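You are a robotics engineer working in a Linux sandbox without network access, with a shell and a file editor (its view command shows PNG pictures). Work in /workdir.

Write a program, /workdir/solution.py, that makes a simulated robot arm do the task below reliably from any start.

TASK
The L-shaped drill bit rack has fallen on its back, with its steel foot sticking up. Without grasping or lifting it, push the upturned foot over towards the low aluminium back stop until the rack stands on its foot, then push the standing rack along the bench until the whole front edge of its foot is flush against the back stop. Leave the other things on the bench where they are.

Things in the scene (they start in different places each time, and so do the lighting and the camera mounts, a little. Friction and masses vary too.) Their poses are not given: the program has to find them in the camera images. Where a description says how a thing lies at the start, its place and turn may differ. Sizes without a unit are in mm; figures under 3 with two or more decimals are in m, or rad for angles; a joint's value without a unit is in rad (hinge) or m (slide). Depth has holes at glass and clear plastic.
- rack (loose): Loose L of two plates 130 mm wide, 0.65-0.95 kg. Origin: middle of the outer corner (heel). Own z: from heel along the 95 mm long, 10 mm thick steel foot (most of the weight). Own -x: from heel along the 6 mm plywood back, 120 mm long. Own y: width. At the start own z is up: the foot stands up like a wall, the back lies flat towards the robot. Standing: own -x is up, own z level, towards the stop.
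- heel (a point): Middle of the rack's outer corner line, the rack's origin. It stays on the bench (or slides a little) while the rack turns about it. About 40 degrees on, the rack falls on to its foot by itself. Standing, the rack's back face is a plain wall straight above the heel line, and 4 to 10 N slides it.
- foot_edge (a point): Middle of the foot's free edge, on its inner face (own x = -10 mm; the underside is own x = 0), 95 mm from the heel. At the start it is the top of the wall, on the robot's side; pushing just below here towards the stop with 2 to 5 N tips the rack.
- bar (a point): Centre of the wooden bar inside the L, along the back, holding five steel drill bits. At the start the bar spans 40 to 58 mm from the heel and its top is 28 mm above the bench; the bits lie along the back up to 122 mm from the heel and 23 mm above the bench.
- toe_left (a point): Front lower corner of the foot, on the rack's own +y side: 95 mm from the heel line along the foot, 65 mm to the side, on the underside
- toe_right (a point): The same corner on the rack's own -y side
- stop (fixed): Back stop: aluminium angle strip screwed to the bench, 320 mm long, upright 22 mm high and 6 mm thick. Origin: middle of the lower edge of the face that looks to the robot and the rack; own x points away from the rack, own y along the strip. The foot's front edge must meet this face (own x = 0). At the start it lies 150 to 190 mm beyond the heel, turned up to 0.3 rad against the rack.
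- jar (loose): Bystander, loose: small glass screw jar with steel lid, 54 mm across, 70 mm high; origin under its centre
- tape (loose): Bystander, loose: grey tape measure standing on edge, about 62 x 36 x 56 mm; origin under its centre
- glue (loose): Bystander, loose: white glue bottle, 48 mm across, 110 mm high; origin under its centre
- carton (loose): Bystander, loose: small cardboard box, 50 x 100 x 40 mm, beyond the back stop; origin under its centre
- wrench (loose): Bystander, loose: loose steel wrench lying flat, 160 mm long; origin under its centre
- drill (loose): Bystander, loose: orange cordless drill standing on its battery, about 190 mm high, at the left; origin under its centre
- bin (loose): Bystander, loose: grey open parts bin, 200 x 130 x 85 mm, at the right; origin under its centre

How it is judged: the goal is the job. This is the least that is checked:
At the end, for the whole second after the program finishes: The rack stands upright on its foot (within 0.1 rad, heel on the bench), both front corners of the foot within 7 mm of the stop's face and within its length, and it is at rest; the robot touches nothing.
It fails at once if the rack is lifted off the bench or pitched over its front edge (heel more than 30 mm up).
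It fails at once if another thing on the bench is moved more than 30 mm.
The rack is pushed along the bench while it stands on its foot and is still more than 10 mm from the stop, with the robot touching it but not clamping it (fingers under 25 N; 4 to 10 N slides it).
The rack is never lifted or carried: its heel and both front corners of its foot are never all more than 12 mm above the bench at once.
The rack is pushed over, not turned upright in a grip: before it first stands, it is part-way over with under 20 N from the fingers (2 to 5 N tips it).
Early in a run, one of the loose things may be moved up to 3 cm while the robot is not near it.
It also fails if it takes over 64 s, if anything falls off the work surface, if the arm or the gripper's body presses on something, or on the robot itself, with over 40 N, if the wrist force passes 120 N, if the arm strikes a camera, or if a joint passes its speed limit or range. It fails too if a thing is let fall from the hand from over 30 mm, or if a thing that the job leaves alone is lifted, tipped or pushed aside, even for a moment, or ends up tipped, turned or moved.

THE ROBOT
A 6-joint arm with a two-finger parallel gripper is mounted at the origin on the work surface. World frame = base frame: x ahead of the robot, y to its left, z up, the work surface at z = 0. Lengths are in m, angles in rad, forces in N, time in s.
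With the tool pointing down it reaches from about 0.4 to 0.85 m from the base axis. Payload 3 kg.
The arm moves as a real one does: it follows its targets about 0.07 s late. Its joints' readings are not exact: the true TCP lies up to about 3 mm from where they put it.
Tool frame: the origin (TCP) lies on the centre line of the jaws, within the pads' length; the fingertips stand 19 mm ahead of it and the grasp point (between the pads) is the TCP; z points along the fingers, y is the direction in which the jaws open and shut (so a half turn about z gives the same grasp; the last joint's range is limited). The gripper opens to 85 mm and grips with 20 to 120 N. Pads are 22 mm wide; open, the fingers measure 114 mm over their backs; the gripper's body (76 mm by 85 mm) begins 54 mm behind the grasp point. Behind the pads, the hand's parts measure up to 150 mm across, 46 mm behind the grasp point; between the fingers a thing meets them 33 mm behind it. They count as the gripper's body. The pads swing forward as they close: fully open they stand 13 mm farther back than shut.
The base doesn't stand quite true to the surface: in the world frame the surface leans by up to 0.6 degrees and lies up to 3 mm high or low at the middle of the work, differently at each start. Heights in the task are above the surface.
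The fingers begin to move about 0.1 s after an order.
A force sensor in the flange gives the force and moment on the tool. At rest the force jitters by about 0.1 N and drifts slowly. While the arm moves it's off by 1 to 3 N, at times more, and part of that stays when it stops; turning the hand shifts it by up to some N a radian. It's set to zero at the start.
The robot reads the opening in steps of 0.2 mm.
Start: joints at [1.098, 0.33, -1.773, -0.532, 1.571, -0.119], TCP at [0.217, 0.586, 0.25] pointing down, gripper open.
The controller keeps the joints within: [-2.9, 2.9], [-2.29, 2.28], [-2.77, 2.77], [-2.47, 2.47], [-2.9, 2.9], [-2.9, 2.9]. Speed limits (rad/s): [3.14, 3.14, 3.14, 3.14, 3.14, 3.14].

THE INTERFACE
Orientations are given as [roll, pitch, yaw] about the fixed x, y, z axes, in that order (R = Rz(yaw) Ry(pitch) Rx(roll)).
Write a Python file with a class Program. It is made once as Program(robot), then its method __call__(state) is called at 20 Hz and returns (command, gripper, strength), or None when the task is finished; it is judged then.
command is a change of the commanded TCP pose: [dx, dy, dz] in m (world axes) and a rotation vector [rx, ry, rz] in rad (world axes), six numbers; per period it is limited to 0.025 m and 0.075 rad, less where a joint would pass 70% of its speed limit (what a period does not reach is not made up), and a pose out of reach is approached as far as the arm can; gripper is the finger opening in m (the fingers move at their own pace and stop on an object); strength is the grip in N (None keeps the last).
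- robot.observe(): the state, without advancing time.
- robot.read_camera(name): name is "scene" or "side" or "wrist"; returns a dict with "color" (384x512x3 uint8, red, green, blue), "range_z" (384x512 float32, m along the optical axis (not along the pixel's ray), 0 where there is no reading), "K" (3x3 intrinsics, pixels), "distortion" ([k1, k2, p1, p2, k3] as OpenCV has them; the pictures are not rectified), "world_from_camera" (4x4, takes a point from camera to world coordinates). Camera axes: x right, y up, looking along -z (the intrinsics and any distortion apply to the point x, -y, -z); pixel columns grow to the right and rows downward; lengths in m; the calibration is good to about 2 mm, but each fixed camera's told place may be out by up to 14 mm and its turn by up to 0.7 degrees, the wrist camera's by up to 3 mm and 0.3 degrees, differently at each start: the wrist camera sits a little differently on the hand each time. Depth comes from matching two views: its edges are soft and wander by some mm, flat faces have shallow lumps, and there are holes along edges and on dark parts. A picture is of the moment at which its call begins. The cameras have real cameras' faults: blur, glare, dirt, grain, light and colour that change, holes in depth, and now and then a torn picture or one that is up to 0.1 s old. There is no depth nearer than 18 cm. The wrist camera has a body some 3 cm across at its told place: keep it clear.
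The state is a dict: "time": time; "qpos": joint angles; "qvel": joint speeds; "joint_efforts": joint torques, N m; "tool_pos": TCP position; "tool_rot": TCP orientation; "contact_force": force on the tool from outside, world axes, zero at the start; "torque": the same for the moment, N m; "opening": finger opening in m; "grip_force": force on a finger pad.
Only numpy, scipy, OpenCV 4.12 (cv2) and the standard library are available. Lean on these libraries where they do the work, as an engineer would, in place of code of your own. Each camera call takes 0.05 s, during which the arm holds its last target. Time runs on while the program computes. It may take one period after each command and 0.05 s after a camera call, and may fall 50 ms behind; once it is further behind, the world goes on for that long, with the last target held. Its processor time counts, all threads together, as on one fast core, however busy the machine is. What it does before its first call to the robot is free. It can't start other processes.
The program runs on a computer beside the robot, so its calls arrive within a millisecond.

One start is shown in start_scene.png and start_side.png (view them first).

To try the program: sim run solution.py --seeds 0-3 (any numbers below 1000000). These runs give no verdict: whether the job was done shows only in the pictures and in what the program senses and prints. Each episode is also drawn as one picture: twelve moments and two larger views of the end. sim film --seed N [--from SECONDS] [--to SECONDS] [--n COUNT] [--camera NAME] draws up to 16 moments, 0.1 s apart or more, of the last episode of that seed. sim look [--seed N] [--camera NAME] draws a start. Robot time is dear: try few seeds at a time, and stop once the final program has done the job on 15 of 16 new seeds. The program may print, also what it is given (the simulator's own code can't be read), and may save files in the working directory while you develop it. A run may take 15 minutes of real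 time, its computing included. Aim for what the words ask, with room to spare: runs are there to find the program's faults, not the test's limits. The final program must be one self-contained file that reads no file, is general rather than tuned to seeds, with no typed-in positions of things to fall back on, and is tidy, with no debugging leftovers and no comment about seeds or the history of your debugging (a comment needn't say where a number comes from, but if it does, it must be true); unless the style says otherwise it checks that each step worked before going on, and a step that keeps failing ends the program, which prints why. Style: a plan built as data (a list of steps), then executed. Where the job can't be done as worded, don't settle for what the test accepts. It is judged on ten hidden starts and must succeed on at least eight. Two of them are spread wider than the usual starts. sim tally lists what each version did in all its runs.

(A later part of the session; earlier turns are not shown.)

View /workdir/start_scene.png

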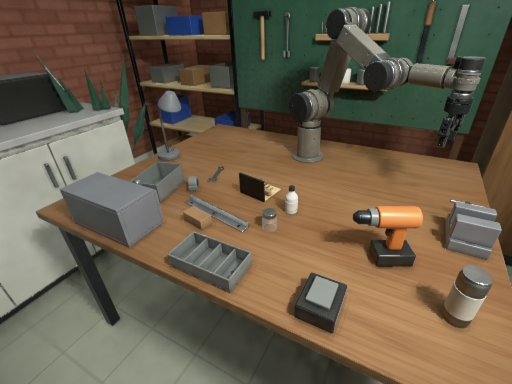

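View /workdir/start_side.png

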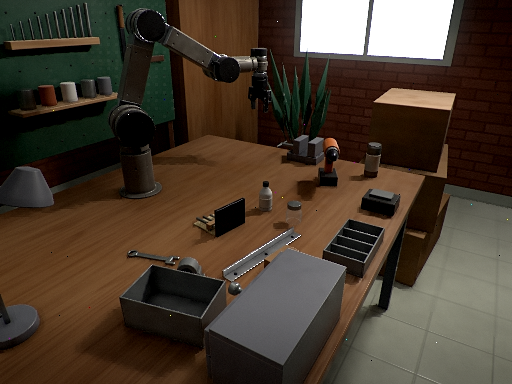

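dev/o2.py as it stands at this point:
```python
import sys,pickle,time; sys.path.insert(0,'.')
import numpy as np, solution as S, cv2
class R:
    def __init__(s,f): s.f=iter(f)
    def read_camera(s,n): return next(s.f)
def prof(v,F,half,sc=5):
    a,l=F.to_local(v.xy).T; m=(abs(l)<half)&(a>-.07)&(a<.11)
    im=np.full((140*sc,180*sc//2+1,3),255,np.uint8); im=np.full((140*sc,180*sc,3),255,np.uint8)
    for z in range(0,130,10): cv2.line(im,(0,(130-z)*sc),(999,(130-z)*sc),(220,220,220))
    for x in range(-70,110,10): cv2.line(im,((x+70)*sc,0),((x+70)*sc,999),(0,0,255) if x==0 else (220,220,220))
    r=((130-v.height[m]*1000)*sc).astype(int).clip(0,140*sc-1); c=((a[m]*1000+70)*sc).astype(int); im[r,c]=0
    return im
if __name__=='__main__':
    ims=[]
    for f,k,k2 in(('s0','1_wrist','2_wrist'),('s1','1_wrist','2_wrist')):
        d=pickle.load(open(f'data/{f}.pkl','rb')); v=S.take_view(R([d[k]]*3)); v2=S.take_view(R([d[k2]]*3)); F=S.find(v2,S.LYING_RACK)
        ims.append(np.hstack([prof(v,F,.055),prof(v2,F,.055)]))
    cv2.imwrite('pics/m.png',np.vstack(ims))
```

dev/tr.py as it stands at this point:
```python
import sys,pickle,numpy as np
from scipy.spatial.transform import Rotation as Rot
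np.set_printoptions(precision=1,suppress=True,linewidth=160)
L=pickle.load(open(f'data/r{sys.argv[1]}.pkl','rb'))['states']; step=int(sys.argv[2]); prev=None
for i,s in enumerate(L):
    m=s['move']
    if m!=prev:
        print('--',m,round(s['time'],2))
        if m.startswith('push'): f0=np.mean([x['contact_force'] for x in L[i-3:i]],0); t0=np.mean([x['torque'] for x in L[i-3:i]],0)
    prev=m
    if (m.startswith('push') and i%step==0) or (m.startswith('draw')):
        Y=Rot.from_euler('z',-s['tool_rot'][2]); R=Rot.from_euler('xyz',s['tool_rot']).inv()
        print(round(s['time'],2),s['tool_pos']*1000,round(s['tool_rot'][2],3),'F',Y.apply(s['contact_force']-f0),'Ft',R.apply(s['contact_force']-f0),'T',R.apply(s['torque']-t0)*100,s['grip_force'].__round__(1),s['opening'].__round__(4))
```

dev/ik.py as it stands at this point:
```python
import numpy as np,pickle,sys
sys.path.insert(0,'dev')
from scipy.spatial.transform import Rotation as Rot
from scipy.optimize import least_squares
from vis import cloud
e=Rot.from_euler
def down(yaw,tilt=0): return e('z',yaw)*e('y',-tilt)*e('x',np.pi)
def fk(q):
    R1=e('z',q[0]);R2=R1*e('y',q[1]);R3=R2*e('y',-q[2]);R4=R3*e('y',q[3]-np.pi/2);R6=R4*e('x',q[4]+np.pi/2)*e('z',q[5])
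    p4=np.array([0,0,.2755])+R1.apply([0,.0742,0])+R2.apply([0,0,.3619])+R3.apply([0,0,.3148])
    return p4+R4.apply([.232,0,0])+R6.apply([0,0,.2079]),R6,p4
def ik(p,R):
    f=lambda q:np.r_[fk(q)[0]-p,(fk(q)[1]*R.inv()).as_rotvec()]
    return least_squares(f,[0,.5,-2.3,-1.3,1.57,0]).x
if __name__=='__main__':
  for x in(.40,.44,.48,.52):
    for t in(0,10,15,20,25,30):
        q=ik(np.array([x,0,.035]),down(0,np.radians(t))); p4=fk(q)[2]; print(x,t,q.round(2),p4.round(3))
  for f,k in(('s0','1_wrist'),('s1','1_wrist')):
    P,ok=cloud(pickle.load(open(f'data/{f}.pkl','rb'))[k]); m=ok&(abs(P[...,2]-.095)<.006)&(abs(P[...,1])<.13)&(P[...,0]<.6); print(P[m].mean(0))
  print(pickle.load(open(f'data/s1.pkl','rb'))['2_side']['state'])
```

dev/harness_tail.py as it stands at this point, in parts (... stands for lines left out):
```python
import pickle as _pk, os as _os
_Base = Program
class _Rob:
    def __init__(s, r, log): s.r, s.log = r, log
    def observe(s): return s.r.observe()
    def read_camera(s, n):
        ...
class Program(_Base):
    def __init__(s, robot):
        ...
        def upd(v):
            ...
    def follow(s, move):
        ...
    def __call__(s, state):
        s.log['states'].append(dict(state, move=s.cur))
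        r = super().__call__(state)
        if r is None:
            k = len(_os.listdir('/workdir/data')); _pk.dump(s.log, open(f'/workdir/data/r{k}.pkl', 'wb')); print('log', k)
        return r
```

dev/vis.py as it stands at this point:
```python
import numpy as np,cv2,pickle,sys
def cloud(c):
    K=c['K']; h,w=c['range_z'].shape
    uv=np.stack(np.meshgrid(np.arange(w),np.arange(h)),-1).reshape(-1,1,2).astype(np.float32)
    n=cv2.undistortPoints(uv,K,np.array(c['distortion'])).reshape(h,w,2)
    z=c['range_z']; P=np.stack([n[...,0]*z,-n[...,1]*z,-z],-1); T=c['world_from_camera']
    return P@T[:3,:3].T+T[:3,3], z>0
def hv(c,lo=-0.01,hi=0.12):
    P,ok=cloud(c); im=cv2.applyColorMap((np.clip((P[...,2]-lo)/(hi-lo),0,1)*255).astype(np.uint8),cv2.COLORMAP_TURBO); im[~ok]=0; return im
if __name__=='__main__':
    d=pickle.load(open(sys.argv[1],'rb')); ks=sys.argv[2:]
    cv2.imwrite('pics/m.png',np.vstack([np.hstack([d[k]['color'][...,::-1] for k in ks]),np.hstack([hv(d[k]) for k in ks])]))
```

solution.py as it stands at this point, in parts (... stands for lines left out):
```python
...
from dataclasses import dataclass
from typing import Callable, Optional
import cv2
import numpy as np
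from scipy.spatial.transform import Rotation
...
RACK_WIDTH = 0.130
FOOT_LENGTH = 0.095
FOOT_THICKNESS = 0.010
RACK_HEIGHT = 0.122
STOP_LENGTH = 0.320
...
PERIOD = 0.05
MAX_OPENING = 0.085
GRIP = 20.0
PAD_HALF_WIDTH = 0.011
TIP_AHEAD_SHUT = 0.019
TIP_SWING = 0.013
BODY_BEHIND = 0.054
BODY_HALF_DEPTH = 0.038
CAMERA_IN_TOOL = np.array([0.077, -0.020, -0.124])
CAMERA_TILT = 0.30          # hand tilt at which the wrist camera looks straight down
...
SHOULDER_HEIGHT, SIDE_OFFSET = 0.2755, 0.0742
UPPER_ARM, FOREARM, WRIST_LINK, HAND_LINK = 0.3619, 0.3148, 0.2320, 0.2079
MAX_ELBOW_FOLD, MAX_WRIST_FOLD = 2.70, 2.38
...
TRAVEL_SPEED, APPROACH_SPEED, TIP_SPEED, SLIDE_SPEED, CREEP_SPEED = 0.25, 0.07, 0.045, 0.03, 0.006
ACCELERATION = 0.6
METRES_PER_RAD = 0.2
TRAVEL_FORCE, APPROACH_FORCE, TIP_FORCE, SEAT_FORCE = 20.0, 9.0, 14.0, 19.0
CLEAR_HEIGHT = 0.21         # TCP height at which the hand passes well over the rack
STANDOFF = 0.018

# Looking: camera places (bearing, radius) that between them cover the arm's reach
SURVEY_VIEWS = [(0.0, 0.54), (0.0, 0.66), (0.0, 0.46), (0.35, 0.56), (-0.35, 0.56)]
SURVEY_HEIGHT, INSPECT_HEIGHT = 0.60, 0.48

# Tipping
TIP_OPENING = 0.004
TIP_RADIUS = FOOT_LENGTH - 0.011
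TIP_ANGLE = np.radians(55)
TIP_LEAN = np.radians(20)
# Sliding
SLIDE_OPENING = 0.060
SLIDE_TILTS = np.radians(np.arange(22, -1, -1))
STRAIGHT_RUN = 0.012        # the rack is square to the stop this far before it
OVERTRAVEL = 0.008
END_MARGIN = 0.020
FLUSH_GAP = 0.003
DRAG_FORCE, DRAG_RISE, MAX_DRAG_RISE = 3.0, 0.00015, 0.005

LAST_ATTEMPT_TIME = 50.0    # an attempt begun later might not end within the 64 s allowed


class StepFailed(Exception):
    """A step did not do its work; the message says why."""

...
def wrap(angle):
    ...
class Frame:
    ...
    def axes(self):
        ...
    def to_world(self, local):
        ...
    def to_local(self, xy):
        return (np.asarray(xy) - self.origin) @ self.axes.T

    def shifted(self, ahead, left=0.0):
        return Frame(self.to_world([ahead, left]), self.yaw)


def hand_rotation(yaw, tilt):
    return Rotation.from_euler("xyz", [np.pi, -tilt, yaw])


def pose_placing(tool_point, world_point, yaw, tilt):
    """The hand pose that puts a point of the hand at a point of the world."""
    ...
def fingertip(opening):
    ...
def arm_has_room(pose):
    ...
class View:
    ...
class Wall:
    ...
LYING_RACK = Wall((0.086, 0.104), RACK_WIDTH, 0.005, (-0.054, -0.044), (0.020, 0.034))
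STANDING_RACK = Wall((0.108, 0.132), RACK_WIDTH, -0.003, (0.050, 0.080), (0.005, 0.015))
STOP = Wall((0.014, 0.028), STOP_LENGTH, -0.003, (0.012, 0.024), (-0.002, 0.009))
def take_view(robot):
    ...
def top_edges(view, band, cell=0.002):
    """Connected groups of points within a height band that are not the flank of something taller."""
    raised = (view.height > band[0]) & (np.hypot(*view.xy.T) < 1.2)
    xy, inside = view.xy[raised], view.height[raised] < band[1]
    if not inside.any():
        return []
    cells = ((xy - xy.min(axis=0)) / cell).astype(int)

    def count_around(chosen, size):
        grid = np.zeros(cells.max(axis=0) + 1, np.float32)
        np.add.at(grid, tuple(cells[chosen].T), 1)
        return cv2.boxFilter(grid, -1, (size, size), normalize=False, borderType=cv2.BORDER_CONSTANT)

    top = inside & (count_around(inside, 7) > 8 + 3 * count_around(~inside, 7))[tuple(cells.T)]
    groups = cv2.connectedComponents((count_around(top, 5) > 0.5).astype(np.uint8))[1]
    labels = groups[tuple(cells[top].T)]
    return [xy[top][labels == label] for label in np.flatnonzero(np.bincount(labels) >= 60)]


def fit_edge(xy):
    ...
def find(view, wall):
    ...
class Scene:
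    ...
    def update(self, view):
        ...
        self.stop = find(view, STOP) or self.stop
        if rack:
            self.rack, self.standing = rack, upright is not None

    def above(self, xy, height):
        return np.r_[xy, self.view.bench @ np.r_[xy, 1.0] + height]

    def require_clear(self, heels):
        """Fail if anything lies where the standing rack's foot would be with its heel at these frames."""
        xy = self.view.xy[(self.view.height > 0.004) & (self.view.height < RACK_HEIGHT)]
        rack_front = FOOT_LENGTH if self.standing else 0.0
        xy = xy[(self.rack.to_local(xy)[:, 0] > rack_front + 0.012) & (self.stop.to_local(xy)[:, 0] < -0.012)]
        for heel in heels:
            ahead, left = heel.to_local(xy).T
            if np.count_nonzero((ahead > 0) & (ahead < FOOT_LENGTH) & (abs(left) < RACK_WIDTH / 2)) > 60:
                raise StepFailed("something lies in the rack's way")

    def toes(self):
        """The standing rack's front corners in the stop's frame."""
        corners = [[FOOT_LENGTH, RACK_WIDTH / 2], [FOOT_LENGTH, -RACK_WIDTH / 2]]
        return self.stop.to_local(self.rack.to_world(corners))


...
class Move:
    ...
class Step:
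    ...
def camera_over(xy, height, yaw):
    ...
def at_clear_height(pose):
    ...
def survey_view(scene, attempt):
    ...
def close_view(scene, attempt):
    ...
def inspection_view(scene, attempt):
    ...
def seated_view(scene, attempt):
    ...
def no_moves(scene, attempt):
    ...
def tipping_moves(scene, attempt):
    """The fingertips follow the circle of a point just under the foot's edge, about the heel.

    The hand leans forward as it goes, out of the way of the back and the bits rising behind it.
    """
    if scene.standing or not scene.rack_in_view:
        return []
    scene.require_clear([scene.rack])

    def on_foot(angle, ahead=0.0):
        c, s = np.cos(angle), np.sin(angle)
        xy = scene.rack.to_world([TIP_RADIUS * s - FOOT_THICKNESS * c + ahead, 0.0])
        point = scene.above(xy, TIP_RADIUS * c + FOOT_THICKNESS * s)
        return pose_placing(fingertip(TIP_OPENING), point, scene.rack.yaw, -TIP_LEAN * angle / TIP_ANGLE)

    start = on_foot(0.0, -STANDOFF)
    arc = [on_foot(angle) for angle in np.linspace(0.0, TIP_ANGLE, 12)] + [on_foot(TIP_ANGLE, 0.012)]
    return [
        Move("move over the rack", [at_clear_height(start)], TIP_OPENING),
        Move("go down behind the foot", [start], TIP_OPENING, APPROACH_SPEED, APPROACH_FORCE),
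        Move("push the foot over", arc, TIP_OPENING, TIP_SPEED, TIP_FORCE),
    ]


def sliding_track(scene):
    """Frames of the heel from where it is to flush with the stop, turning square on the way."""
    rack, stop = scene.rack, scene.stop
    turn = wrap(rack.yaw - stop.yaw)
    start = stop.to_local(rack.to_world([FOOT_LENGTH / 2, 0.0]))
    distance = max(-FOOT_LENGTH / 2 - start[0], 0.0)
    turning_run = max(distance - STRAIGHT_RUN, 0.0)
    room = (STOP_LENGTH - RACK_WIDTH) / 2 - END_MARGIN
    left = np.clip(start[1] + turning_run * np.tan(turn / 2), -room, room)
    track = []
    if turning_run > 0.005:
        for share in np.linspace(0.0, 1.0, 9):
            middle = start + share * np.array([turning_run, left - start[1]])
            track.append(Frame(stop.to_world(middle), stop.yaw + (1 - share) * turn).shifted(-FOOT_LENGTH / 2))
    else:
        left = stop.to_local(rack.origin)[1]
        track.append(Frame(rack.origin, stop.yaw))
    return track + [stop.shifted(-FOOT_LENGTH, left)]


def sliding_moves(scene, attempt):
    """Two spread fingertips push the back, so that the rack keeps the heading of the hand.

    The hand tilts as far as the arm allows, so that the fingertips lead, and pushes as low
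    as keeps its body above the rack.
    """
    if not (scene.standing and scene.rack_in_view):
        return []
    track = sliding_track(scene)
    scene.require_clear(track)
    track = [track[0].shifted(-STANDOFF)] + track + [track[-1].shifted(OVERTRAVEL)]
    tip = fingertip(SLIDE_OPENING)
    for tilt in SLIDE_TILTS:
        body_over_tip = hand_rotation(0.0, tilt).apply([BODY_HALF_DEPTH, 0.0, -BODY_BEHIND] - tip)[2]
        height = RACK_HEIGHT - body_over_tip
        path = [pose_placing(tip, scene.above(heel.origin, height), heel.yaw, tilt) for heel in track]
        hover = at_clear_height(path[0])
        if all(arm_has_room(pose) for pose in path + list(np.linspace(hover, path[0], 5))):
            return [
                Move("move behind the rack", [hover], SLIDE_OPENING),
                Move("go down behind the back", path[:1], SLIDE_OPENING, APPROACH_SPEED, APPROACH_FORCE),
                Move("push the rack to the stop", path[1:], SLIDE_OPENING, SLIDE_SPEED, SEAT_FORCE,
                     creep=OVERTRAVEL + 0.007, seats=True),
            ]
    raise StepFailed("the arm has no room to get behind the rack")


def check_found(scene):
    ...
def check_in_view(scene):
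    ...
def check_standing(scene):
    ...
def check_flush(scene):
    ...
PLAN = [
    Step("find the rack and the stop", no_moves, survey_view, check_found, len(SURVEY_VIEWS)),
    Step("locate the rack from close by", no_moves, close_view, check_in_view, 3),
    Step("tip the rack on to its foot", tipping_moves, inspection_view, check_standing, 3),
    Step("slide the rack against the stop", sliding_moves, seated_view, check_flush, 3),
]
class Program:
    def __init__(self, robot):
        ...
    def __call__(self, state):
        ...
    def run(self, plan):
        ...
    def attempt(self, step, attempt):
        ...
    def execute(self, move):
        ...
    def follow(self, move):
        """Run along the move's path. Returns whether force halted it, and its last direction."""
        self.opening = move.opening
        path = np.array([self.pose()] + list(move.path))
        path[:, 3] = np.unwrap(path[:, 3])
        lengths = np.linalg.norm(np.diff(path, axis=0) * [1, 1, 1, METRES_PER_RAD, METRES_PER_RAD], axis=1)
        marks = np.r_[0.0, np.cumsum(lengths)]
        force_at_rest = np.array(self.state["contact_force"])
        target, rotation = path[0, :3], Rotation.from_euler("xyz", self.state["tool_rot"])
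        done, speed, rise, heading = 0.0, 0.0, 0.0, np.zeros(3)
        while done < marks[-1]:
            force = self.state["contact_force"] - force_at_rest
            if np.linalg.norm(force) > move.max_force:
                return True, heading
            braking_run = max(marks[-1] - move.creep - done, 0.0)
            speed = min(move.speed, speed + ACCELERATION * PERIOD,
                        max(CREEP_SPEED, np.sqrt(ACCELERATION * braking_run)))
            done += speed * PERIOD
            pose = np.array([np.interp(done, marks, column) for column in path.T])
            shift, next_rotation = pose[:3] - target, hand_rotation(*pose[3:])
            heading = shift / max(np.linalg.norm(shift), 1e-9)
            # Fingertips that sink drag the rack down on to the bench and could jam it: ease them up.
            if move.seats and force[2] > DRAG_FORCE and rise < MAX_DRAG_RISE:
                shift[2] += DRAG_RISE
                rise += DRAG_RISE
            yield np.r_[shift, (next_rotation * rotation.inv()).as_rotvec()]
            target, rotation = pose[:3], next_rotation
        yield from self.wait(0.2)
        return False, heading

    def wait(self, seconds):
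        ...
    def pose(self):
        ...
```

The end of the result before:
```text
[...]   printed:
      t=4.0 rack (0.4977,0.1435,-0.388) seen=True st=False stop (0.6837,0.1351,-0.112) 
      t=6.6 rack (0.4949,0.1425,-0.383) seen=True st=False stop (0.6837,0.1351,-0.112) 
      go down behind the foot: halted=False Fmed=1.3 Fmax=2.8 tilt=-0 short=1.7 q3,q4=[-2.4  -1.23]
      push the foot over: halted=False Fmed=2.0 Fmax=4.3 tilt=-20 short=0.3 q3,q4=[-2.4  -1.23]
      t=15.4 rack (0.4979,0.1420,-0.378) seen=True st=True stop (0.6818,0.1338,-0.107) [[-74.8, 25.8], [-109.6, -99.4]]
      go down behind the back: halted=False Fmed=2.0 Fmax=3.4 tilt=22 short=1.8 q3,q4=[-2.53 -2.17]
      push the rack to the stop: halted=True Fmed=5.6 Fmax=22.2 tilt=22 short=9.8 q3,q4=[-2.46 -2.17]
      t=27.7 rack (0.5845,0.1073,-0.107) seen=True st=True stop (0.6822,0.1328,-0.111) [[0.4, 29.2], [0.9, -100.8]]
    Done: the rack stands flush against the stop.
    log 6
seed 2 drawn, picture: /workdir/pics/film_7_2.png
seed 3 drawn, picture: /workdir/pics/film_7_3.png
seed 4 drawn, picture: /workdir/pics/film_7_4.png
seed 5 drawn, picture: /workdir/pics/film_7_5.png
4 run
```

```bash
cd /workdir; cat > dev/audit.py <<'E'
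import sys,pickle; sys.path[:0]=['.','dev']
import numpy as np, solution as S, cv2
from o2 import R
from scipy.spatial import cKDTree
ims=[]
for k in sys.argv[1:]:
    d=pickle.load(open(f'data/r{k}.pkl','rb')); fr=d['frames']; sc=S.Scene(); out=[]; racks=[]; views=[]
    for i in range(0,len(fr),3):
        v=S.take_view(R(fr[i:i+3])); sc.update(v); racks.append(sc.rack); views.append(v)
        for nm,w in(('L',S.LYING_RACK),('U',S.STANDING_RACK),('S',S.STOP)):
            F=S.find(v,w)
            if F is None: continue
            for xy in S.top_edges(v,w.band):
                e,l=S.fit_edge(xy)
                if np.linalg.norm(e.origin-F.origin)<.01:
                    a,b=F.to_local(v.xy).T; p=v.height[(a>w.patch[0])&(a<w.patch[1])&(abs(b)<.4*w.length)]
                    out.append(f"{nm}:{l*1000:.0f}/n{len(xy)}/p{np.median(p)*1000:.0f}")
        out.append('|')
    # bystanders: clearance from the rack's track, and shift between first and last picture
    def others(v,rack):
        m=(v.height>.004)&(v.height<.2); xy=v.xy[m]; a,l=rack.to_local(xy).T; sa,sl=sc.stop.to_local(xy).T
        xy=xy[~((a>-.16)&(a<.105)&(abs(l)<.09))&(sa<-.012)]
        return xy[cKDTree(xy).query_ball_point(xy,.004,return_length=True)>12]
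    o=others(views[-2],racks[-2]); cl=[]
    for F in racks[-2:]:
        a,l=F.to_local(o).T; cl.append(np.hypot(np.maximum(abs(a-.03)-.065,0),np.maximum(abs(l)-.065,0)).min())
    print(k,' '.join(out),'clear',round(min(cl)*1000))
    a=cv2.resize(fr[0]['color'][...,::-1],(320,240)); b=cv2.resize(fr[-1]['color'][...,::-1],(320,240)); c=cv2.resize(fr[-1]['color'][75:195,170:330,::-1],(320,240),interpolation=cv2.INTER_CUBIC)
    cv2.putText(a,k,(5,20),0,.7,(0,255,255),2); ims.append(np.hstack([a,b,c]))
if len(ims)%2: ims.append(ims[0]*0)
cv2.imwrite('pics/m.png',np.vstack([np.hstack(ims[i:i+2]) for i in range(0,len(ims),2)]))
E
python3 dev/audit.py 3 4 5 6; python3 dev/tr.py 6 3 | sed -n '/push the rack/,/rise/p' | cut -c1-110
```

View /workdir/pics/m.png

```text
3 L:125/n653/p28 S:317/n1098/p4 | L:129/n3696/p28 | U:127/n773/p10 S:318/n2221/p4 | U:129/n710/p10 S:316/n1884/p4 | clear 88
4 L:126/n572/p28 S:315/n1126/p4 | L:127/n3638/p28 | U:126/n854/p10 S:315/n2085/p4 | U:126/n728/p10 S:316/n1827/p4 | clear 88
5 L:124/n692/p28 S:317/n1176/p4 | L:128/n3687/p28 | U:126/n788/p10 S:315/n2056/p4 | U:129/n710/p10 S:316/n1748/p4 | clear 107
6 L:128/n818/p28 S:317/n1162/p4 | L:128/n3543/p28 | U:127/n792/p10 S:315/n1986/p4 | U:129/n839/p10 S:315/n1755/p4 | clear 33
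-- push the rack to the stop 19.36
19.46 [468.9 154.9  58.2] -0.379 F [ 0.7 -0.3 -0.6] Ft [0.5 0.3 0.8] T [-6.   5.4  0.9] 0.0 0.0601
19.61 [472.9 153.1  57.8] -0.378 F [ 0.5  0.3 -0.5] Ft [ 0.2 -0.3  0.6] T [-2.3  7.6  3.6] 0.0 0.0601
19.76 [476.7 150.6  56.2] -0.377 F [ 0.1  0.6 -0.4] Ft [-0.1 -0.6  0.4] T [1.4 3.5 3.4] 0.0 0.0601
19.91 [481.6 148.5  57.5] -0.378 F [ 0.8 -0.2 -0.7] Ft [0.5 0.2 1. ] T [-7.1  3.2 -0. ] 0.0 0.0601
20.06 [485.6 147.   58.1] -0.374 F [-3.5 -0.7 -3.4] Ft [-4.5  0.7  1.9] T [ -7.1 -63.9   4. ] 1.4 0.0601
20.21 [489.3 145.2  58.9] -0.362 F [-2.6 -0.5 -2.5] Ft [-3.3  0.5  1.3] T [ -6.8 -62.8   4.4] 1.4 0.0601
20.36 [493.  143.6  59.6] -0.349 F [-2.6 -1.2 -2.5] Ft [-3.3  1.2  1.4] T [-12.9 -65.6   2.4] 1.4 0.0601
20.51 [496.7 142.   60.4] -0.337 F [-2.2  0.1 -2.9] Ft [-3.1 -0.1  1.8] T [ -8.3 -60.3   5.9] 1.4 0.0601
20.66 [500.3 140.4  61. ] -0.324 F [-3.  -1.1 -2.1] Ft [-3.6  1.1  0.8] T [ -8.7 -63.3   6.4] 1.4 0.0601
20.81 [503.6 138.8  60.9] -0.311 F [-7.3 -0.9  3.6] Ft [-5.4  0.9 -6.1] T [-19.8 -73.2   2.7] 3.1 0.0601
20.96 [506.8 137.2  60.8] -0.298 F [-5.9 -0.9  4.5] Ft [-3.8  0.9 -6.4] T [-17.2 -70.5   3.8] 3.0 0.0601
21.11 [509.9 135.6  60.8] -0.286 F [-5.2  0.   3.4] Ft [-3.5 -0.  -5.2] T [-12.8 -67.1   4.9] 2.8 0.0601
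21.26 [513.1 133.9  60.8] -0.273 F [-4.8  0.6  3.8] Ft [-3.  -0.6 -5.3] T [ -6.1 -65.1   7.8] 2.8 0.0601
21.41 [516.3 132.2  60.9] -0.26 F [-4.8  0.8  2.4] Ft [-3.5 -0.8 -4.1] T [ -3.8 -71.4   3.5] 2.5 0.0601
21.56 [519.7 130.5  61. ] -0.248 F [-4.3  0.1 -0.6] Ft [-4.2 -0.1 -1. ] T [ -7.5 -64.9   0.6] 1.8 0.0601
21.71 [523.2 128.8  61.3] -0.235 F [-3.4 -0.1 -3. ] Ft [-4.3  0.1  1.5] T [ -7.7 -67.   -0.3] 1.4 0.0601
21.86 [526.6 127.2  61.3] -0.223 F [-4.6  0.1  1.5] Ft [-3.7 -0.1 -3.1] T [ -7.4 -68.8   2.1] 2.5 0.0601
22.01 [529.9 125.6  61.2] -0.21 F [-5.7 -0.6  3.3] Ft [-4.   0.6 -5.3] T [-11.8 -69.4   2.8] 2.9 0.0601
22.16 [533.1 124.   61.1] -0.198 F [-6.7  1.1  4.3] Ft [-4.6 -1.1 -6.5] T [ -3.4 -74.8   0.3] 3.3 0.0601
22.31 [536.2 122.4  60.9] -0.185 F [-6.3  1.   4. ] Ft [-4.4 -1.  -6.1] T [  0.6 -73.9   1.7] 3.1 0.0601
22.46 [539.3 120.7  60.7] -0.172 F [-6.4  0.2  4.5] Ft [-4.3 -0.2 -6.6] T [ -2.1 -74.7  -3.2] 3.2 0.0601
22.61 [542.4 119.1  60.4] -0.16 F [-7.4  0.9  4.4] Ft [-5.2 -0.9 -6.9] T [  3.2 -78.9  -3.9] 3.2 0.0601
22.76 [545.5 117.4  60.2] -0.147 F [-6.   0.6  4.5] Ft [-3.9 -0.6 -6.4] T [  3.2 -74.   -2.2] 3.2 0.0601
22.91 [548.6 115.8  59.9] -0.135 F [-7.1  0.5  4.1] Ft [-5.  -0.5 -6.4] T [  1.3 -75.4  -6.5] 3.1 0.0601
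23.06 [551.8 114.1  59.6] -0.123 F [-6.1  0.8  3.2] Ft [-4.5 -0.8 -5.3] T [  0.9 -71.6  -4.1] 3.2 0.0601
23.21 [555.  112.5  59.4] -0.11 F [-6.9  0.9  4.3] Ft [-4.8 -0.9 -6.6] T [  3.1 -73.1  -2.1] 3.1 0.0601
23.36 [559.  111.5  59. ] -0.107 F [-6.8 -0.2  4.9] Ft [-4.5  0.2 -7. ] T [ -2.3 -77.8  -4.4] 3.2 0.0601
23.51 [561.3 111.2  58.8] -0.107 F [-6.9 -0.1  4.6] Ft [-4.8  0.1 -6.8] T [ -6.5 -77.9  -5.7] 3.2 0.0601
23.66 [562.2 111.1  58.9] -0.107 F [-4.9 -0.3  0.1] Ft [-4.6  0.3 -1.9] T [ -8.6 -70.7  -7. ] 2.2 0.0601
23.81 [563.6 111.   60.2] -0.107 F [-3.3 -1.6 -3.5] Ft [-4.3  1.6  2. ] T [-16.1 -67.8  -7.7] 1.4 0.0601
23.96 [565.3 111.   62.3] -0.108 F [-4.  -0.8 -2.3] Ft [-4.6  0.8  0.7] T [-15.3 -68.5  -8.3] 1.4 0.0601
24.11 [566.6 110.9  63.4] -0.108 F [-3.5 -1.  -2.9] Ft [-4.3  1.   1.4] T [-13.3 -70.6  -9.7] 1.4 0.0601
24.26 [567.6 110.8  63.8] -0.107 F [-3.4 -0.9 -2.7] Ft [-4.2  0.9  1.2] T [-15.1 -70.3  -5.2] 1.4 0.0601
24.41 [568.2 110.8  63.7] -0.108 F [-15.6  -4.    2.5] Ft [-13.5   4.   -8.2] T [ -75.  -235.1   -6.9] 7.4 0.0
-- draw back 24.51
24.51 [568.4 110.8  63.7] -0.108 F [-22.7  -5.2   6.1] Ft [-18.7   5.2 -14.2] T [ -99.3 -323.3   -7.6] 10.9 0.
24.56 [568.4 110.8  63.7] -0.107 F [-22.6  -5.4   5.9] Ft [-18.8   5.4 -13.9] T [ -97.9 -323.6   -7.8] 10.8 0.
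24.61 [567.7 110.7  63.6] -0.107 F [-0.4  0.5 -1.1] Ft [-0.8 -0.5  0.9] T [ -3.5 -11.7  -7.3] 0.4 0.0601
24.66 [565.6 110.5  64.2] -0.108 F [ 0.2 -0.  -0.7] Ft [-0.1  0.   0.8] T [-11.1  -0.2  -5. ] 0.0 0.0601
24.71 [562.5 110.2  64.9] -0.108 F [-0.3  0.4 -0.5] Ft [-0.4 -0.4  0.3] T [-9.  -5.1 -3.8] 0.0 0.0601
24.76 [559.2 109.9  65.4] -0.108 F [ 0.3  0.1 -1.5] Ft [-0.3 -0.1  1.5] T [-13.2   1.2  -2.3] 0.0 0.0601
24.81 [556.5 109.8  65.6] -0.11 F [ 0.5 -1.4 -0.3] Ft [0.4 1.4 0.5] T [-15.8   1.2  -3.7] 0.0 0.0601
24.86 [554.6 110.2  65.8] -0.111 F [-0.3 -1.  -1. ] Ft [-0.7  1.   0.8] T [-13.2  -0.1  -1.4] 0.0 0.0601
24.91 [553.8 110.7  65.8] -0.11 F [ 0.4 -0.3 -1.2] Ft [-0.1  0.3  1.2] T [-12.   -0.3  -2.5] 0.0 0.0601
24.96 [553.3 111.2  65.8] -0.11 F [ 0.3 -0.1 -0.8] Ft [-0.   0.1  0.8] T [-12.8  -0.6  -2.5] 0.0 0.0601
25.01 [553.1 111.7  65.8] -0.109 F [-0.2 -0.2 -0.4] Ft [-0.4  0.2  0.3] T [-12.8  -2.6  -4.2] 0.0 0.0601
-- rise clear 25.06
```

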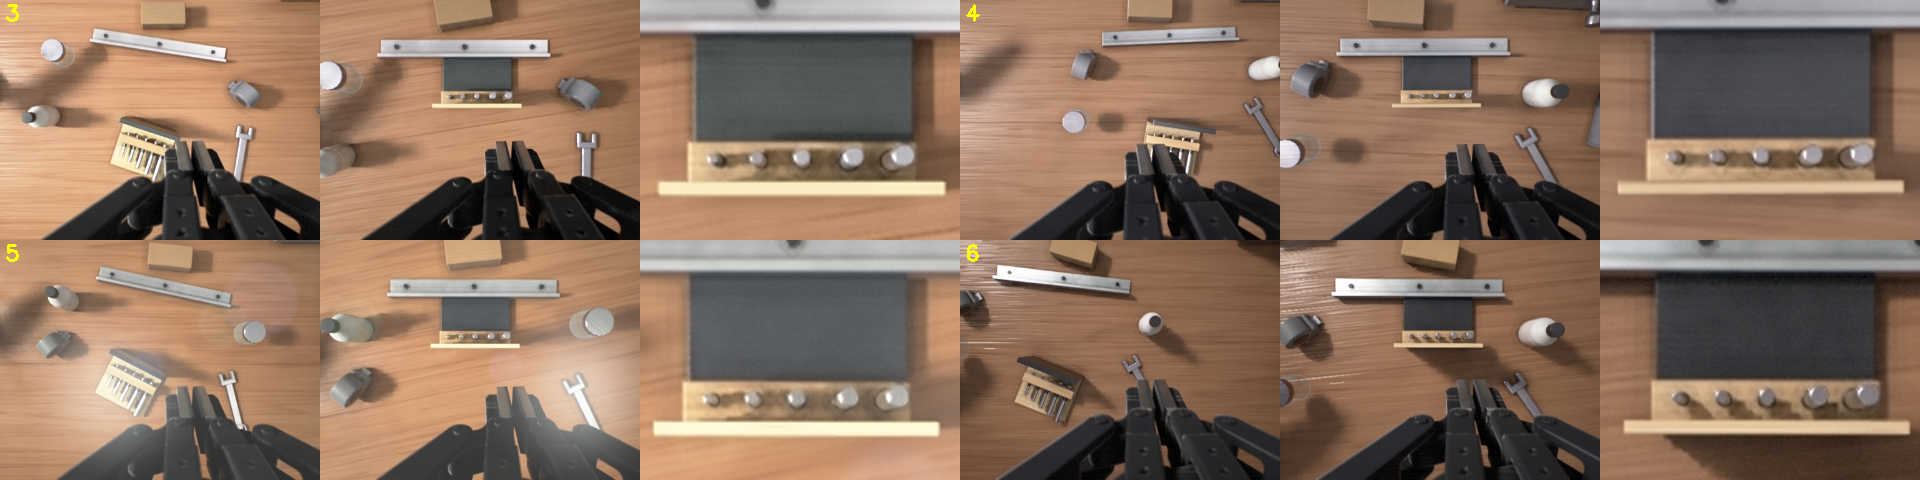

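```bash
cd /workdir; python3 - <<'E'
s=open('solution.py').read()
def rep(a,b):
    global s
    assert s.count(a)==1,a
    s=s.replace(a,b)
rep("[(0.0, 0.54), (0.0, 0.66), (0.0, 0.46), (0.35, 0.56), (-0.35, 0.56)]","[(0.0, 0.51), (0.0, 0.62), (0.0, 0.44), (0.35, 0.55), (-0.35, 0.55)]")
rep("SURVEY_HEIGHT, INSPECT_HEIGHT = 0.60, 0.48","SURVEY_HEIGHT, INSPECT_HEIGHT = 0.62, 0.48")
rep("""DRAG_FORCE, DRAG_RISE, MAX_DRAG_RISE = 3.0, 0.00015, 0.005
""","""SIDE_SLOPES = (0.0, 0.1, -0.1, 0.2, -0.2, 0.3, -0.3)
AMPLE_CLEARANCE = 0.020
DRAG_BAND = (-1.5, 3.0)     # upward force on the fingertips that needs no easing
EASE_STEP, MAX_EASE = 0.00015, 0.005
""")
old=s[s.index("    def require_clear"):s.index("    def toes(self)")]
rep(old,'''    def clearance(self, heels):
        """Least distance from other things to the rack's foot, were its heel at each of these frames."""
        xy = self.view.xy[(self.view.height > 0.004) & (self.view.height < RACK_HEIGHT)]
        beyond_rack = self.rack.to_local(xy)[:, 0] > 0.035
        if self.standing:
            beyond_rack &= distance_to_foot(self.rack, xy) > 0.008
        xy = xy[beyond_rack & (self.stop.to_local(xy)[:, 0] < -0.012)]
        distances = np.sort(np.min([distance_to_foot(heel, xy) for heel in heels], axis=0))
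        return distances[STRAY_POINTS] if len(distances) > STRAY_POINTS else np.inf

''')
rep('''def hand_rotation(yaw, tilt):''','''def distance_to_foot(heel, xy):
    """Distance from points to the outline of a standing rack's foot; zero inside it."""
    half = np.array([FOOT_LENGTH, RACK_WIDTH]) / 2
    return np.linalg.norm(np.maximum(abs(heel.shifted(half[0]).to_local(xy)) - half, 0.0), axis=1)


def hand_rotation(yaw, tilt):''')
rep('''SURVEY_HEIGHT, INSPECT_HEIGHT = 0.62, 0.48
''','''SURVEY_HEIGHT, INSPECT_HEIGHT = 0.62, 0.48
STRAY_POINTS = 60           # fewer depth points than this are not a thing
''')
rep("np.bincount(labels) >= 60","np.bincount(labels) > STRAY_POINTS")
rep('''    scene.require_clear([scene.rack])
''','''    if scene.clearance([scene.rack]) == 0:
        raise StepFailed("something lies where the foot would land")
''')
rep('''    track = sliding_track(scene)
    scene.require_clear(track)
''','''    track = max((sliding_track(scene, slope) for slope in SIDE_SLOPES),
                key=lambda heels: min(scene.clearance(heels), AMPLE_CLEARANCE))
    if scene.clearance(track) == 0:
        raise StepFailed("something lies between the rack and the stop")
''')
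rep('''def sliding_track(scene):
    """Frames of the heel from where it is to flush with the stop, turning square on the way."""''','''def sliding_track(scene, side_slope):
    """Frames of the heel from where it is to flush with the stop, turning square on the way.

    side_slope adds a drift to the left, per length of run, to give other things more room.
    """''')
rep("turning_run * np.tan(turn / 2)","turning_run * (np.tan(turn / 2) + side_slope)")
rep('''            # Fingertips that sink drag the rack down on to the bench and could jam it: ease them up.
            if move.seats and force[2] > DRAG_FORCE and rise < MAX_DRAG_RISE:
                shift[2] += DRAG_RISE
                rise += DRAG_RISE
''','''            if move.seats:
                # Fingertips that sink could jam the rack, and ones that climb could raise its heel.
                drag = np.sign(force[2] - np.clip(force[2], *DRAG_BAND))
                ease = np.clip(rise + EASE_STEP * drag, -MAX_EASE, MAX_EASE) - rise
                shift[2] += ease
                rise += ease
''')
open('solution.py','w').write(s)
E
cat > dev/reach.py <<'E'
import sys,pickle,time; sys.path[:0]=['.','dev']
import numpy as np, solution as S
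from ik import ik,down
from o2 import R
V=S.View(np.zeros((0,2)),np.zeros(0),np.zeros(3))
for x in(.44,.46,.48,.50,.56):
    row=[];Q=[]
    for y in(-.22,0,.22):
        for yaw in(-.65,0,.65):
            rack=S.Frame(np.array([x,y]),yaw); stop=S.Frame(S.Frame(rack.origin,yaw*.4).to_world([.17,0]),yaw*.4)
            sc=S.Scene(V,rack,stop,False,True); P=[S.close_view(sc,0),S.inspection_view(sc,0)]+[m.path[-1] for m in S.tipping_moves(sc,0)]
            sc.standing=True
            try: mv=S.sliding_moves(sc,0); row.append(round(np.degrees(mv[0].path[0][4]))); P+=[m.path[-1] for m in mv]
            except S.StepFailed: row.append(None)
            Q+=[ik(p[:3],down(*p[3:])) for p in P]
    print(x,row,np.min(Q,0).round(2),np.max(Q,0).round(2))
for i in range(5): p=S.survey_view(None,i); print(ik(p[:3],down(*p[3:])).round(2))
for k in(3,4,5,6):
    fr=pickle.load(open(f'data/r{k}.pkl','rb'))['frames']; sc=S.Scene()
    for i in(0,3,6):
        sc.update(S.take_view(R(fr[i:i+3]))); t=time.time()
        a,l=sc.rack.to_local(sc.view.xy).T; sa=sc.stop.to_local(sc.view.xy)[:,0]; m=(a>(.11 if sc.standing else .035))&(abs(l)<.07)&(sa<-.012); h=sc.view.height[m]
        print(k,i,'bench sd,max',(h.std()*1000).round(2),(h.max()*1000).round(1),[round(sc.clearance(S.sliding_track(sc,z)),3) for z in S.SIDE_SLOPES] if sc.standing else round(sc.clearance([sc.rack]),3),round(time.time()-t,3))
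E
python3 dev/reach.py
```

```text
0.44 [19, 22, 22, 8, 4, 8, 22, 21, 19] [-0.85 -0.47 -2.69 -2.38  1.22 -1.49] [ 0.52  1.05 -1.82 -0.46  1.95  1.14]
0.46 [21, 22, 22, 18, 10, 17, 22, 22, 22] [-0.82 -0.39 -2.67 -2.37  1.22 -1.46] [ 0.5   1.05 -1.75 -0.43  1.95  1.12]
0.48 [22, 22, 22, 22, 17, 22, 22, 22, 22] [-0.79 -0.32 -2.65 -2.35  1.23 -1.43] [ 0.48  1.04 -1.68 -0.4   1.95  1.1 ]
0.5 [22, 22, 22, 22, 19, 22, 22, 22, 22] [-0.76 -0.25 -2.61 -2.34  1.23 -1.39] [ 0.46  1.02 -1.61 -0.37  1.95  1.08]
0.56 [22, 22, 22, 22, 22, 22, 22, 22, 22] [-0.68 -0.06 -2.46 -2.2   1.24 -1.31] [ 0.41  1.   -1.38 -0.25  1.94  1.03]
[-0.23 -0.37 -1.95 -0.3   1.64 -0.22]
[-0.18 -0.05 -1.71 -0.38  1.62 -0.17]
[-0.28 -0.59 -2.05 -0.18  1.65 -0.27]
[ 0.14 -0.25 -1.87 -0.34  1.63 -0.2 ]
[-0.56 -0.25 -1.87 -0.34  1.63 -0.2 ]
3 0 bench sd,max 0.76 3.3 0.098 0.007
3 3 bench sd,max 0.54 2.1 inf 0.004
3 6 bench sd,max 0.62 2.6 [np.float64(0.092), np.float64(0.093), np.float64(0.087), np.float64(0.094), np.float64(0.081), np.float64(0.094), np.float64(0.075)] 0.029
4 0 bench sd,max 0.76 3.0 0.103 0.005
4 3 bench sd,max 0.54 2.1 0.096 0.005
4 6 bench sd,max 0.62 2.8 [np.float64(0.098), np.float64(0.1), np.float64(0.091), np.float64(0.101), np.float64(0.084), np.float64(0.101), np.float64(0.076)] 0.033
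5 0 bench sd,max 0.77 2.9 0.123 0.006
5 3 bench sd,max 0.54 2.3 0.118 0.005
5 6 bench sd,max 0.63 2.7 [np.float64(0.118), np.float64(0.12), np.float64(0.114), np.float64(0.12), np.float64(0.108), np.float64(0.115), np.float64(0.103)] 0.028
6 0 bench sd,max 0.78 3.0 0.09 0.006
6 3 bench sd,max 0.54 2.1 0.078 0.005
6 6 bench sd,max 0.64 2.9 [np.float64(0.083), np.float64(0.084), np.float64(0.079), np.float64(0.084), np.float64(0.074), np.float64(0.084), np.float64(0.068)] 0.032
```

```bash
cd /workdir; cat > dev/faultA.py <<'E'

from dataclasses import replace as _rp
SLIDE_TILTS = np.radians([10.0])
def _tip(sc, a):
    m = tipping_moves(sc, a)
    if a == 0: m[-1] = _rp(m[-1], path=m[-1].path[:4])
    return m
def _sl(sc, a):
    m = sliding_moves(sc, a)
    if a == 0: m[-1] = _rp(m[-1], path=m[-1].path[:7], creep=0.0)
    return m
PLAN[2] = _rp(PLAN[2], moves=_tip); PLAN[3] = _rp(PLAN[3], moves=_sl)
E
cat > dev/faultB.py <<'E'

from dataclasses import replace as _rp
def _tip(sc, a):
    if a == 0: sc.rack = sc.rack.shifted(0.025)   # fingers come down on top of the foot
    return tipping_moves(sc, a)
def _sl(sc, a):
    global SIDE_SLOPES
    SIDE_SLOPES = (0.3,) if a == 0 else (0.0,)
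    m = sliding_moves(sc, a)
    print('  planned left', sc.stop.to_local(sliding_track(sc, SIDE_SLOPES[0])[-1].origin)[1].round(4))
    if a == 0: m[-1] = _rp(m[-1], path=m[-1].path[:9], creep=0.0)
    return m
PLAN[2] = _rp(PLAN[2], moves=_tip); PLAN[3] = _rp(PLAN[3], moves=_sl)
E
for t in A B; do cat solution.py dev/fault$t.py dev/harness_tail.py > dev/f$t.py; done; sim run dev/fA.py --seeds 6; sim run dev/fB.py --seeds 5
```

```text
seed 6: ran (42.71 s, 0.21 s of it while the program computed)
  peaks (forces smoothed over 0.04 s; joint_speed as a share of its limit): {'wrist_N': 23.87, 'joint_speed': 0.33}
  printed:
      t=4.0 rack (0.4876,0.0802,-0.158) seen=True st=False stop (0.6367,0.0613,-0.055) 
      t=6.5 rack (0.4887,0.0801,-0.164) seen=True st=False stop (0.6367,0.0613,-0.055) 
      go down behind the foot: halted=False Fmed=0.9 Fmax=2.2 tilt=-0 short=2.4 q3,q4=[-2.48 -1.25]
      push the foot over: halted=False Fmed=2.2 Fmax=3.9 tilt=-5 short=3.7 q3,q4=[-2.48 -1.25]
      t=12.7 rack (0.4858,0.0817,-0.156) seen=True st=False stop (0.6357,0.0613,-0.059) 
    tip the rack on to its foot, attempt 1: the rack still lies on its back
      go down behind the foot: halted=False Fmed=1.0 Fmax=1.9 tilt=-0 short=1.7 q3,q4=[-2.49 -1.26]
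      push the foot over: halted=False Fmed=2.4 Fmax=4.5 tilt=-20 short=0.2 q3,q4=[-2.49 -1.26]
      t=22.4 rack (0.4870,0.0793,-0.152) seen=True st=True stop (0.6359,0.0609,-0.060) [[-49.1, 65.4], [-61.1, -64.1]]
      go down behind the back: halted=False Fmed=1.2 Fmax=2.4 tilt=10 short=1.8 q3,q4=[-2.57 -1.89]
      push the rack to the stop: halted=False Fmed=4.1 Fmax=15.6 tilt=10 short=2.8 q3,q4=[-2.56 -1.89]
      t=31.6 rack (0.5207,0.0730,-0.083) seen=True st=True stop (0.6358,0.0605,-0.061) [[-19.2, 68.3], [-22.1, -61.6]]
    slide the rack against the stop, attempt 1: the foot's corners are 19.2 and 22.1 mm from the stop
      go down behind the back: halted=False Fmed=1.0 Fmax=2.5 tilt=10 short=1.7 q3,q4=[-2.47 -1.79]
      push the rack to the stop: halted=True Fmed=4.4 Fmax=23.0 tilt=10 short=6.5 q3,q4=[-2.46 -1.79]
      t=41.2 rack (0.5418,0.0693,-0.050) seen=True st=True stop (0.6361,0.0623,-0.062) [[-0.3, 67.3], [1.3, -62.7]]
    Done: the rack stands flush against the stop.
    log 7
seed 6 drawn, picture: /workdir/pics/film_8_6.png
1 run
seed 5: ran (15.6 s, 0.05 s of it while the program computed)
  peaks (forces smoothed over 0.04 s; joint_speed as a share of its limit): {'wrist_N': 50.0, 'joint_speed': 0.23}
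  printed:
      t=4.0 rack (0.4967,0.1421,-0.379) seen=True st=False stop (0.6833,0.1340,-0.109) 
      t=6.6 rack (0.4948,0.1426,-0.386) seen=True st=False stop (0.6833,0.1340,-0.109) 
      go down behind the foot: halted=True Fmed=1.4 Fmax=43.9 tilt=-0 short=12.5 q3,q4=[-2.33 -1.15]
    tip the rack on to its foot: met more than 9 N while trying to go down behind the foot
      t=11.8 rack (0.5180,0.1332,-0.386) seen=False st=False stop (0.6821,0.1332,-0.106) 
    tip the rack on to its foot, attempt 1: the rack is not seen where it should be
      t=13.0 rack (0.5180,0.1332,-0.386) seen=False st=False stop (0.6821,0.1325,-0.107) 
    tip the rack on to its foot, attempt 2: the rack is not seen where it should be
      t=14.2 rack (0.5180,0.1332,-0.386) seen=False st=False stop (0.6822,0.1333,-0.108) 
    tip the rack on to its foot, attempt 3: the rack is not seen where it should be
    Gave up: could not tip the rack on to its foot.
    log 8
seed 5 drawn, picture: /workdir/pics/film_9_5.png
1 run
```

```bash
cd /workdir; python3 - <<'E'
import sys,pickle; sys.path[:0]=['.','dev']
import numpy as np,cv2
from vis import hv
a=pickle.load(open('data/r8.pkl','rb'))['frames']; b=pickle.load(open('data/r7.pkl','rb'))['frames']
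F=[a[6],a[12],b[6]]
cv2.imwrite('pics/m.png',np.vstack([np.hstack([f['color'][...,::-1] for f in F]),np.hstack([hv(f) for f in F])]))
E
python3 dev/tr.py 7 2 | sed -n '/push the rack/,/draw/p' | cut -c1-112
```

View /workdir/pics/m.png

```text
-- push the rack to the stop 26.36
26.41 [457.   84.6  67.4] -0.152 F [-0.6  0.1 -0.3] Ft [-0.7 -0.1  0.2] T [-0.5 -2.2 -1.5] 0.0 0.0601
26.51 [460.4  84.8  67.9] -0.152 F [-0.8  0.   0.2] Ft [-0.8 -0.  -0.3] T [ 0.1 -2.2 -0.4] 0.0 0.0601
26.61 [462.5  84.8  66.4] -0.152 F [-1.   0.4  0.9] Ft [-0.8 -0.4 -1. ] T [ 1.5 -2.9  0.7] 0.0 0.0601
26.71 [465.1  83.9  65.5] -0.153 F [-0.3  0.   0.2] Ft [-0.3 -0.  -0.2] T [-2.  -2.  -1.1] 0.0 0.0601
26.81 [468.4  82.7  66.1] -0.153 F [ 0.2 -0.3  0.6] Ft [ 0.2  0.3 -0.5] T [ 0.2 -1.  -2.4] 0.0 0.0601
26.91 [471.7  81.7  66.8] -0.154 F [-1.2 -0.2  0.3] Ft [-1.2  0.2 -0.5] T [-1.  -1.6  2. ] 0.0 0.0601
27.01 [474.8  80.8  67.2] -0.154 F [-5.2 -0.2  0.2] Ft [-5.1  0.2 -1.1] T [ -5.9 -92.4   5.3] 2.5 0.0601
27.11 [477.3  79.9  67.3] -0.149 F [-4.7  0.4 -0.9] Ft [-4.8 -0.4  0.1] T [  9.1 -81.   -1. ] 2.1 0.0601
27.21 [480.2  78.8  67.4] -0.143 F [-4.4 -0.9 -1.7] Ft [-4.6  0.9  0.9] T [  3.2 -72.2  -0.4] 1.7 0.0601
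27.31 [483.   78.3  67.4] -0.137 F [-3.5 -0.6 -0.7] Ft [-3.6  0.6  0.1] T [-10.  -69.3   3.4] 1.6 0.0601
27.41 [485.7  77.8  67.4] -0.131 F [-5.3 -0.3  0. ] Ft [-5.2  0.3 -1. ] T [-12.3 -86.9   4.1] 2.3 0.0601
27.51 [488.5  77.3  67.5] -0.125 F [-3.7  0.2 -3.2] Ft [-4.2 -0.2  2.5] T [ -4.3 -66.3   3.5] 1.6 0.0601
27.61 [491.3  76.7  67.6] -0.119 F [-2.5  0.5 -1.9] Ft [-2.8 -0.5  1.4] T [ -3.9 -66.3   4. ] 1.5 0.0601
27.71 [494.2  76.2  67.9] -0.113 F [-4.4 -0.  -3.2] Ft [-4.9  0.   2.3] T [ -1.8 -71.1   6.3] 1.6 0.0601
27.81 [497.2  75.5  68.2] -0.108 F [-3.9  0.1 -2.2] Ft [-4.2 -0.1  1.5] T [ -0.6 -71.7   5.9] 1.5 0.0601
27.91 [500.1  74.9  68.5] -0.102 F [-3.7 -0.3 -2.4] Ft [-4.   0.3  1.7] T [ -2.2 -73.4   3. ] 1.6 0.0601
28.01 [503.1  74.3  68.8] -0.096 F [-2.9  0.4 -2.6] Ft [-3.3 -0.4  2. ] T [ -2.  -69.2   3.7] 1.6 0.0601
28.11 [505.8  73.7  68.6] -0.09 F [-11.2   0.6   8.2] Ft [ -9.5  -0.6 -10.1] T [  -9.4 -158.7    5.7] 5.2 0.0601
28.21 [507.9  73.3  68.5] -0.085 F [-10.8   0.5  10.3] Ft [ -8.7  -0.6 -12.1] T [  -6.2 -161.4    5.6] 5.6 0.060
28.31 [508.2  73.2  68.5] -0.084 F [-11.6   1.1  10.7] Ft [ -9.5  -1.1 -12.7] T [  -6.1 -168.8    7.8] 5.8 0.060
-- draw back 28.41
-- push the rack to the stop 35.46
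35.51 [490.5  75.8  67.4] -0.083 F [-0.  -0.2 -0.1] Ft [-0.   0.2  0.1] T [-1.5 -3.3  0.6] 0.0 0.0601
35.61 [494.3  75.8  68.6] -0.083 F [ 0.6 -0.9 -0.3] Ft [0.5 0.9 0.4] T [-3.2  1.8 -4.7] 0.0 0.0601
35.71 [496.7  75.9  67.7] -0.083 F [ 0.4 -0.7 -0.1] Ft [0.4 0.7 0.2] T [-4.3  1.1 -3.8] 0.0 0.0601
35.81 [499.4  75.9  67.3] -0.083 F [-0.4 -0.9 -0. ] Ft [-0.4  0.9 -0. ] T [-5.3 -1.7 -1.7] 0.0 0.0601
35.91 [502.2  75.9  67.1] -0.083 F [ 0.2 -0.3  0.1] Ft [ 0.2  0.3 -0. ] T [-2.8 -0.9 -2. ] 0.0 0.0601
36.01 [505.  76.  67.] -0.083 F [-0.1 -0.  -0.2] Ft [-0.1  0.   0.2] T [-2.6 -2.1  0.1] 0.0 0.0601
36.11 [507.9  76.   67. ] -0.08 F [-0.8 -0.1  1.3] Ft [-0.5  0.1 -1.4] T [-0.2 -0.8 -1. ] 0.0 0.0601
36.21 [510.3  75.   66.9] -0.075 F [-6.9  1.1  4.4] Ft [-6.  -1.1 -5.5] T [  25.1 -111.2   -1.3] 3.4 0.0601
36.31 [512.8  73.9  66.9] -0.068 F [-8.5  0.7  4.2] Ft [-7.7 -0.6 -5.6] T [  31.1 -120.8    0.3] 3.7 0.0601
36.41 [515.2  73.   66.8] -0.062 F [-7.3  0.4  3.8] Ft [-6.5 -0.4 -5. ] T [  23.2 -120.2   -1.9] 3.8 0.0601
36.51 [517.9  72.5  66.7] -0.059 F [-8.1  0.8  5.5] Ft [-7.  -0.8 -6.8] T [  12.4 -124.6   -0.4] 4.0 0.0601
36.61 [520.6  72.2  66.7] -0.059 F [-8.2 -0.6  5.2] Ft [-7.1  0.6 -6.6] T [   8.1 -123.4   -1.5] 4.1 0.0601
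36.71 [521.5  72.1  66.6] -0.059 F [-9.2 -0.   8.3] Ft [-7.6  0.1 -9.7] T [   0.  -147.1   -3.7] 5.1 0.0601
36.81 [522.   72.1  66.8] -0.059 F [-5.3 -0.3  1.5] Ft [-5.   0.4 -2.4] T [  4.6 -98.7  -3. ] 2.8 0.0601
36.91 [522.6  72.   66.8] -0.059 F [-4.8  0.1 -0.5] Ft [-4.9 -0.1 -0.3] T [  3.9 -86.   -1.7] 2.4 0.0601
37.01 [523.5  72.1  67.3] -0.059 F [-3.  -0.7 -1.9] Ft [-3.2  0.7  1.3] T [ -1.9 -67.4  -3.6] 1.6 0.0601
37.11 [524.6  71.9  68. ] -0.06 F [-3.5 -0.4 -2.5] Ft [-3.9  0.4  1.9] T [  3.7 -68.7   0.1] 1.5 0.0601
37.21 [525.5  71.7  68.4] -0.06 F [-3.4  0.2 -2.8] Ft [-3.8 -0.3  2.2] T [  4.2 -68.9  -1.1] 1.5 0.0601
37.31 [526.5  71.5  68.9] -0.061 F [-3.4 -0.7 -3.2] Ft [-3.9  0.7  2.5] T [  3.4 -66.6  -2.1] 1.6 0.0601
37.41 [527.4  71.4  69.3] -0.061 F [-3.3 -0.9 -2.9] Ft [-3.8  0.9  2.3] T [  0.4 -65.9  -2.4] 1.5 0.0601
37.51 [528.3  71.4  69.7] -0.061 F [-3.9 -1.2 -1.9] Ft [-4.2  1.2  1.2] T [ -3.8 -74.9  -1.9] 1.6 0.0601
37.61 [529.2  71.3  70.1] -0.061 F [-4.  -0.2 -2.1] Ft [-4.3  0.2  1.3] T [ -1.9 -74.4   3.7] 1.6 0.0601
37.71 [530.1  71.3  70.5] -0.061 F [-4.8 -0.9 -0.6] Ft [-4.8  0.9 -0.3] T [ -2.5 -87.9   0.4] 2.2 0.0601
37.81 [530.4  71.3  70.1] -0.061 F [-19.7  -2.2  11.4] Ft [-17.3   2.2 -14.7] T [ -26.2 -303.3    1.8] 9.7 0.060
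-- draw back 37.86
```

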